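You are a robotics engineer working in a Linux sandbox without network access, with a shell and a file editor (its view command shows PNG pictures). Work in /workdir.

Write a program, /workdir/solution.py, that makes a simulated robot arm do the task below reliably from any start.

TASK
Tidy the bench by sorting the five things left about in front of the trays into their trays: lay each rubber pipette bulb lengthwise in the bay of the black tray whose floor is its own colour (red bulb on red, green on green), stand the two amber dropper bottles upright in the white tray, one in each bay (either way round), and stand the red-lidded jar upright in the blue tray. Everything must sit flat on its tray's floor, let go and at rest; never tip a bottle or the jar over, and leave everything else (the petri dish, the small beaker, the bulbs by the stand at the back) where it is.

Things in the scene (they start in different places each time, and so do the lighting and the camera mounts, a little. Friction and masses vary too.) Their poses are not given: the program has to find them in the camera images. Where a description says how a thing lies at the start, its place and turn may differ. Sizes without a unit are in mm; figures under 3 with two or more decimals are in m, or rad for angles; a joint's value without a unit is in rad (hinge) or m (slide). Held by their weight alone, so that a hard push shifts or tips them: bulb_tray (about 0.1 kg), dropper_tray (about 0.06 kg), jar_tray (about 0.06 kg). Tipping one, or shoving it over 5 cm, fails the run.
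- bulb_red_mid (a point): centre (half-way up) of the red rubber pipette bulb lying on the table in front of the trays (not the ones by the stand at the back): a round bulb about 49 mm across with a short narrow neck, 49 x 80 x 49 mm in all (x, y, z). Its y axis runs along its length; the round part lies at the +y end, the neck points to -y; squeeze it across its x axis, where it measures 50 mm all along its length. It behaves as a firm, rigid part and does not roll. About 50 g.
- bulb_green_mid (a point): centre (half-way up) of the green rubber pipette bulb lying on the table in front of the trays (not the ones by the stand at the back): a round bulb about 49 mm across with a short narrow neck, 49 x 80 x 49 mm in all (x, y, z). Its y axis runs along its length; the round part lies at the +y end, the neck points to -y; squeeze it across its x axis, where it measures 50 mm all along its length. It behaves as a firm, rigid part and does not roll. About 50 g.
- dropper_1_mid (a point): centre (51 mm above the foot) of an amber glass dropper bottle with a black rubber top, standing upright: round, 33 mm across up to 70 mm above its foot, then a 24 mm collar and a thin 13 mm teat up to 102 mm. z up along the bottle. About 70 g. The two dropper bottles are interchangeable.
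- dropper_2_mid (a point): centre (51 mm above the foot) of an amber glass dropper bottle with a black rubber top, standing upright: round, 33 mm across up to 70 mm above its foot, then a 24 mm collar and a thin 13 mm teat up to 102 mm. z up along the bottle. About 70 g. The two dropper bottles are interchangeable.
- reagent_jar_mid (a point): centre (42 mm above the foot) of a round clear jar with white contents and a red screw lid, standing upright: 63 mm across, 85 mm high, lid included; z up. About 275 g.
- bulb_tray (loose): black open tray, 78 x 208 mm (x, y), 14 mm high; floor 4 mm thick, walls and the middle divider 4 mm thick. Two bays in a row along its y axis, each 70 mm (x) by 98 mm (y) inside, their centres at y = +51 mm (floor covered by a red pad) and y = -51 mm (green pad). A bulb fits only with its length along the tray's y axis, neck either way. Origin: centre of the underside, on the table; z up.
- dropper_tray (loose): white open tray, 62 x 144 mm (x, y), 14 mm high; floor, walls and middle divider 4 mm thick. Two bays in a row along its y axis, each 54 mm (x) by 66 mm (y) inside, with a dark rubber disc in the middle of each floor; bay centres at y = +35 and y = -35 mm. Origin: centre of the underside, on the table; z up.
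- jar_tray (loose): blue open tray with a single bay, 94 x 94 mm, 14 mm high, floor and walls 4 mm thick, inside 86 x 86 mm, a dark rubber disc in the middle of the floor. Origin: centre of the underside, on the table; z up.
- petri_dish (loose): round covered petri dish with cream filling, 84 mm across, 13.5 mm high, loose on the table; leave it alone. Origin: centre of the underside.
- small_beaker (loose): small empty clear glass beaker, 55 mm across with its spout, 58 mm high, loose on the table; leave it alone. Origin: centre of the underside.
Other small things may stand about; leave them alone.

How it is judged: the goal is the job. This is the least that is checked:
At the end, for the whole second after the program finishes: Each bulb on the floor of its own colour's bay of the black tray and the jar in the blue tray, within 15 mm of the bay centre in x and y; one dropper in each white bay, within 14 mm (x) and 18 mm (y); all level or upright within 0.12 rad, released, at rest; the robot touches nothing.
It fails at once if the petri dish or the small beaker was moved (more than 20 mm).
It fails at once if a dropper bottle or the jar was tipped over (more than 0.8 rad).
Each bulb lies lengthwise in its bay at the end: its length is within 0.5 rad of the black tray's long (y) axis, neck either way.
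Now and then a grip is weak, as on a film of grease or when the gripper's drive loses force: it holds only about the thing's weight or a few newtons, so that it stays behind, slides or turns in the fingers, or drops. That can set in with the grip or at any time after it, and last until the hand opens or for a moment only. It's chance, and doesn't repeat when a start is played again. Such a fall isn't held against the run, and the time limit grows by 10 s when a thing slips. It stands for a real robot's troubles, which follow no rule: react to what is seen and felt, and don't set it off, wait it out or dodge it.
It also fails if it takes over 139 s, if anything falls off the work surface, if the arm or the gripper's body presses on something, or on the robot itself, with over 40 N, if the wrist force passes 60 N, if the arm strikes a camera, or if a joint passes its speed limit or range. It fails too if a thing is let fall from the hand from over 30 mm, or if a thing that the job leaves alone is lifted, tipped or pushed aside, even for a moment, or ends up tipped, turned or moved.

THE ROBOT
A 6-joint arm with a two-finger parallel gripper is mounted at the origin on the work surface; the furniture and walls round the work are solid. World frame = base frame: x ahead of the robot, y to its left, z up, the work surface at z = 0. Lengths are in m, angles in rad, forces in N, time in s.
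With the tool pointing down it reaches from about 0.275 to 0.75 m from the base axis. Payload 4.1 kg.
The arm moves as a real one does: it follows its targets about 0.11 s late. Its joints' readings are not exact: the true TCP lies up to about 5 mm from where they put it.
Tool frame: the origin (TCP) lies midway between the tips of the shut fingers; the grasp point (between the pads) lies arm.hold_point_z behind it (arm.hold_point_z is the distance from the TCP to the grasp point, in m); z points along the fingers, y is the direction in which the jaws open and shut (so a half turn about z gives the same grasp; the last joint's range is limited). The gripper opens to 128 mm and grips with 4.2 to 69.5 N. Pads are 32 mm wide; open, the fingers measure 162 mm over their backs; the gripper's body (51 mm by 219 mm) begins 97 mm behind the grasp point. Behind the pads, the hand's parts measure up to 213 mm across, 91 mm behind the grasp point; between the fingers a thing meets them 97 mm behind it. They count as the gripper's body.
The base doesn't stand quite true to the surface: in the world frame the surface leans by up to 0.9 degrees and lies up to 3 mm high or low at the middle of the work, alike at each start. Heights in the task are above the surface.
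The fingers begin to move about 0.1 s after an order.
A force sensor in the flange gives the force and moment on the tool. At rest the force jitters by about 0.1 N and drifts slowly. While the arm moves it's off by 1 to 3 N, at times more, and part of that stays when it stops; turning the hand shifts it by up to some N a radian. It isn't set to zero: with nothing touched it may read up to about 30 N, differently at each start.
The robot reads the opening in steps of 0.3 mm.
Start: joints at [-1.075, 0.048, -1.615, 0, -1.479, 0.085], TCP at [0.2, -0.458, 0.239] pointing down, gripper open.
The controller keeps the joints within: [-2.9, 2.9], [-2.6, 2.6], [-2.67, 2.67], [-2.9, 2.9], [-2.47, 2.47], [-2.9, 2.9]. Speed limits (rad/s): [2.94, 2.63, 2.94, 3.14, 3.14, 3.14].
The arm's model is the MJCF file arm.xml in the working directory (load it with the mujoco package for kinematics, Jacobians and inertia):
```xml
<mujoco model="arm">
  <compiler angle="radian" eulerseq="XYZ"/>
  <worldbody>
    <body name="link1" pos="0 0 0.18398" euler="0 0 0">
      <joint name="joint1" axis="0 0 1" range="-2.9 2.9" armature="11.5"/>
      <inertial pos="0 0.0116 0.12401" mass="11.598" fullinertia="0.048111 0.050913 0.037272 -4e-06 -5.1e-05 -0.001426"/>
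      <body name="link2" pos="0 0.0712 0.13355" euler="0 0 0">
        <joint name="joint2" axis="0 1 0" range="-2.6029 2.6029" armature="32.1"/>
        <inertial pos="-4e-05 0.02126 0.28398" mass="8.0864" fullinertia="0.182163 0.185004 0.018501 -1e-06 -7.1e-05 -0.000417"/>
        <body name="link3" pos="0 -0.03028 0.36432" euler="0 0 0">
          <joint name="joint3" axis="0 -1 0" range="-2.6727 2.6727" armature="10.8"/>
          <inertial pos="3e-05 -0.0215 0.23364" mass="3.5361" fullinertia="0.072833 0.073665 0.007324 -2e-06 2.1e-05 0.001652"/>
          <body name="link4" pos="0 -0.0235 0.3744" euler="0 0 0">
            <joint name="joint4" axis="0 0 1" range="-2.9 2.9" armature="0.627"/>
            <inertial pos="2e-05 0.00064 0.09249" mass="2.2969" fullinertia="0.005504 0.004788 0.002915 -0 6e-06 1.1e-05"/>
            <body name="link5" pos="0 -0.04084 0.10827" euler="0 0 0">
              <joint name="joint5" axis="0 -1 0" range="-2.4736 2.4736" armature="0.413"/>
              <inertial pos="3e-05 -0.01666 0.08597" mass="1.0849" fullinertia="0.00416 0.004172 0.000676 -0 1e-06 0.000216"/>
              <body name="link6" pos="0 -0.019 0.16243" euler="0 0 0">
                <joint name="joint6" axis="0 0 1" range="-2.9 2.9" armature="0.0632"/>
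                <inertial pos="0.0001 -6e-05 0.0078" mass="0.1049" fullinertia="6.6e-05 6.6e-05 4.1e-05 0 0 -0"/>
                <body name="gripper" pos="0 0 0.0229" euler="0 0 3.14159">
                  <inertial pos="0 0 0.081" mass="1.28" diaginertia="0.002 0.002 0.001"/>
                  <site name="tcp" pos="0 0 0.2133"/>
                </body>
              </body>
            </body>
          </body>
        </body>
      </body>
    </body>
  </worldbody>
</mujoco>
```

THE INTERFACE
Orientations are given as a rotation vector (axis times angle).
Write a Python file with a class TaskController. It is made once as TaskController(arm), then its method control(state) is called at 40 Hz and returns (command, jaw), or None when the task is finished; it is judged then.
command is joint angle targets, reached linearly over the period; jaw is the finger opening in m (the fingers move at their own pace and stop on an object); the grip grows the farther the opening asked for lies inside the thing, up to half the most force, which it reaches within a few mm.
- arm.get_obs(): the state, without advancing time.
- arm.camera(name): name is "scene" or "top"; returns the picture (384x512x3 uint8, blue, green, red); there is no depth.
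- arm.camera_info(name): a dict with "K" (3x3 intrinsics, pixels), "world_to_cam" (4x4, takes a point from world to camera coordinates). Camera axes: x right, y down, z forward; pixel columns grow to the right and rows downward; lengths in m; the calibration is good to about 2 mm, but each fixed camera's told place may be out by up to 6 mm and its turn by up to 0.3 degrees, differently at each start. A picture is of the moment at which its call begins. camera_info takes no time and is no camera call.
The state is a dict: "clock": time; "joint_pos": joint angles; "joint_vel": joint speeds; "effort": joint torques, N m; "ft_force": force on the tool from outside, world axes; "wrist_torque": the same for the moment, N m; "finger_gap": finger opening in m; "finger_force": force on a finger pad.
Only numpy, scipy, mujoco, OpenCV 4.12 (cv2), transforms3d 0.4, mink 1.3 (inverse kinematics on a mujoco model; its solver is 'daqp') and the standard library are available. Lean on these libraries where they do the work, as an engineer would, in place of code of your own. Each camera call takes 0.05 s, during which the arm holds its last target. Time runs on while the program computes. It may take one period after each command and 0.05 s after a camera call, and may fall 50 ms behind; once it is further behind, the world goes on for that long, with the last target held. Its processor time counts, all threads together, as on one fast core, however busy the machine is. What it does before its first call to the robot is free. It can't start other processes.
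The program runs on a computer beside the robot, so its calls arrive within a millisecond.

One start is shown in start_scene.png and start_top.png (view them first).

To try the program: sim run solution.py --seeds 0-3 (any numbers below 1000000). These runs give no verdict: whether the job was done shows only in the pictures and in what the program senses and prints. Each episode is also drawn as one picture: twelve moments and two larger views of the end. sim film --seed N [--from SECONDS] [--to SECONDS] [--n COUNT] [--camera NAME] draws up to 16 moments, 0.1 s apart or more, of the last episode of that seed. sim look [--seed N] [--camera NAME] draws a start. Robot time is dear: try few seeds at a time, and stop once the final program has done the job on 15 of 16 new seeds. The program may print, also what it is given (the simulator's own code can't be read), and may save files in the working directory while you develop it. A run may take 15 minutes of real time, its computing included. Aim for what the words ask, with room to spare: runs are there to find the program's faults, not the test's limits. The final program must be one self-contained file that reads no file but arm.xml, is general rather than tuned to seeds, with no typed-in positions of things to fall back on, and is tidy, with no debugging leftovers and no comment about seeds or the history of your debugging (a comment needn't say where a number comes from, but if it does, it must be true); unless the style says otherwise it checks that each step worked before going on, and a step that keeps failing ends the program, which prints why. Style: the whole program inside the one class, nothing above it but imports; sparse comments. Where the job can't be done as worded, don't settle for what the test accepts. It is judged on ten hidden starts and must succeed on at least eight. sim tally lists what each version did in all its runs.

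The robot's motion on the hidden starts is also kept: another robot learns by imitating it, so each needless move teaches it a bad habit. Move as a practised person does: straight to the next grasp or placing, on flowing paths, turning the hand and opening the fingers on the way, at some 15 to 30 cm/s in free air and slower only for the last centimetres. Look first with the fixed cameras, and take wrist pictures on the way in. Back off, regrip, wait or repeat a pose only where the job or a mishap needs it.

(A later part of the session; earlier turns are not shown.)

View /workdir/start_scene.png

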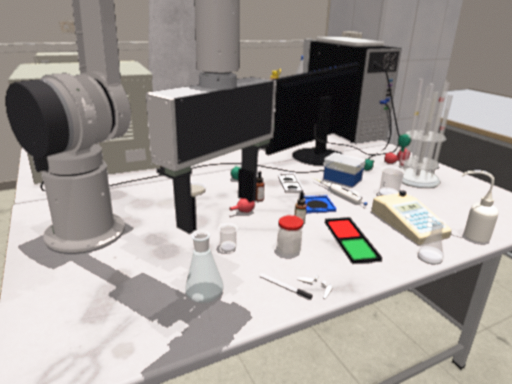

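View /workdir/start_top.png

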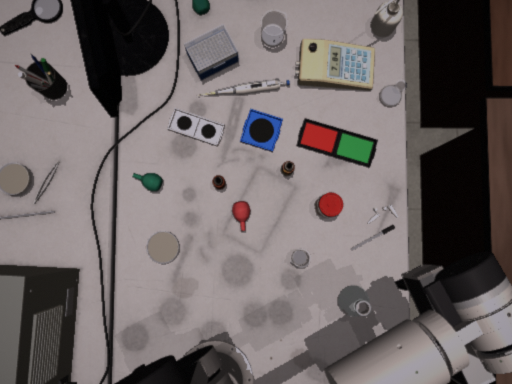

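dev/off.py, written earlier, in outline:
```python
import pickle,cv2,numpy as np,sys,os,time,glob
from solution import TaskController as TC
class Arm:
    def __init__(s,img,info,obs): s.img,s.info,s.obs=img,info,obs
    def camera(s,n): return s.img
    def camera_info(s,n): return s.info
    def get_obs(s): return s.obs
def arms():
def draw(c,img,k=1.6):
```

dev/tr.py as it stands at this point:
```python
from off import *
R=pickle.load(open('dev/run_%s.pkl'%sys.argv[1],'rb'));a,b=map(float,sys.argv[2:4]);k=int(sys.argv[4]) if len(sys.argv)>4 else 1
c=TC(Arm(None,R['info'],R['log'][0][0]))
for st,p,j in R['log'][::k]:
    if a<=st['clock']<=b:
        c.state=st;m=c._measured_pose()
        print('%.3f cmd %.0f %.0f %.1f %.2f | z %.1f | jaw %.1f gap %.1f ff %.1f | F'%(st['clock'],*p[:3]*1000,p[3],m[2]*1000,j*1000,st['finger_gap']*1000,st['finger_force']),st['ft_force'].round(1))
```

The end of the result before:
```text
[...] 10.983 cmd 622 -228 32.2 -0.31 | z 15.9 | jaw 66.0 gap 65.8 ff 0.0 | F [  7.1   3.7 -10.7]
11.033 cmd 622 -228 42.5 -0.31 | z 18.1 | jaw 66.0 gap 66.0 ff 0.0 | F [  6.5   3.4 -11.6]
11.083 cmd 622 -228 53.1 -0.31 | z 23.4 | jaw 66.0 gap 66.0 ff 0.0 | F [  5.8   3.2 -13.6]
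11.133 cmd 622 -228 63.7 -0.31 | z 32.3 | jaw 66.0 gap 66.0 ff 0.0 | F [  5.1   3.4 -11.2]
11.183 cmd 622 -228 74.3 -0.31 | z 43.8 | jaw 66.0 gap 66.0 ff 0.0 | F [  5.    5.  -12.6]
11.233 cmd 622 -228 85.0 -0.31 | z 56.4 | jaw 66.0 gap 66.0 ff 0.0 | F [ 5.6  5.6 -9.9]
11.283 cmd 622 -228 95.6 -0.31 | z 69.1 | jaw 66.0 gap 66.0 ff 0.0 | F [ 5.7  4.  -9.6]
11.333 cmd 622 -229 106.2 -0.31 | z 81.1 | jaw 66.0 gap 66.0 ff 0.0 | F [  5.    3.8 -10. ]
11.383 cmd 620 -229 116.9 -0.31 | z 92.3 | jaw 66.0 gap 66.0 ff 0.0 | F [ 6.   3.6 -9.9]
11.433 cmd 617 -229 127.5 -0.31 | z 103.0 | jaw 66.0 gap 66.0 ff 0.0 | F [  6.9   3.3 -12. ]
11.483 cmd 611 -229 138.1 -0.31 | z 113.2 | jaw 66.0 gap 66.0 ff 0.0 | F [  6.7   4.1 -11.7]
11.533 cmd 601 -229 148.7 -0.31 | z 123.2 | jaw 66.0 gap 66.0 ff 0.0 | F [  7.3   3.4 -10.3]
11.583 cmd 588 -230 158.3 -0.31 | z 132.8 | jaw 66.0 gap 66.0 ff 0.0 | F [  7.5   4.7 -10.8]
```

```bash
cd /workdir; cat > dev/pl.py <<'E'
from off import *
out=[]
for tag in sys.argv[1:]:
    R=pickle.load(open('dev/run_%s.pkl'%tag,'rb'));c=TC(Arm(None,R['info'],R['log'][0][0]))
    rows=[]
    for st,p,j in R['log']:
        c.state=st;m=c._measured_pose();rows.append([st['clock'],st['finger_force'],st['finger_gap']*1000,m[2]*1000,st['ft_force'][2],*m[:2],*p[:2],p[2]*1000])
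    a=np.array(rows);im=np.full((420,1900,3),255,np.uint8);k=1880/max(a[-1,0],36)
    sp=np.r_[0,np.linalg.norm(np.diff(np.c_[a[:,5:7],a[:,3]/1000],axis=0),axis=1)/np.diff(a[:,0])]
    def pl(y,col): cv2.polylines(im,[np.c_[a[:,0]*k,y].astype(np.int32)],False,col,1,16)
    for t in range(int(a[-1,0])+1): cv2.line(im,(int(t*k),0),(int(t*k),420),(230,230,230));cv2.putText(im,str(t),(int(t*k),415),0,.35,(0,0,0))
    pl(400-a[:,1]*3,(0,0,255));pl(400-a[:,2]*1,(0,160,0));pl(290-a[:,3],(255,0,0));pl(60-3*(a[:,4]-a[0,4]),(0,0,0));pl(290-sp*400,(200,150,200));cv2.putText(im,tag,(5,15),0,.5,(0,0,0))
    out.append(im)
cv2.imwrite('dev/pl.png',np.vstack(out))
E
python dev/pl.py 0.2599 0.2974; cat > dev/end.py <<'E'
from off import *
o=[]
for tag in sys.argv[1:]:
    R=pickle.load(open('dev/run_%s.pkl'%tag,'rb'));im=R['pics'][-1][1][90:190,140:410]
    f=im.astype(np.float32);b,g,r=cv2.split(f)
    o.append(np.vstack([im,cv2.cvtColor((255*np.clip((r-g)/(r+g+15)/.8,0,1)).astype(np.uint8),8),cv2.cvtColor((255*np.clip((g-b)/(g+b+15)/.5,0,1)).astype(np.uint8),8)]))
cv2.imwrite('dev/end.png',cv2.resize(np.hstack(o),None,fx=3.6,fy=3.6,interpolation=2))
E
python dev/end.py 0.2599 0.2974
```

View /workdir/dev/pl.png

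View /workdir/dev/end.png

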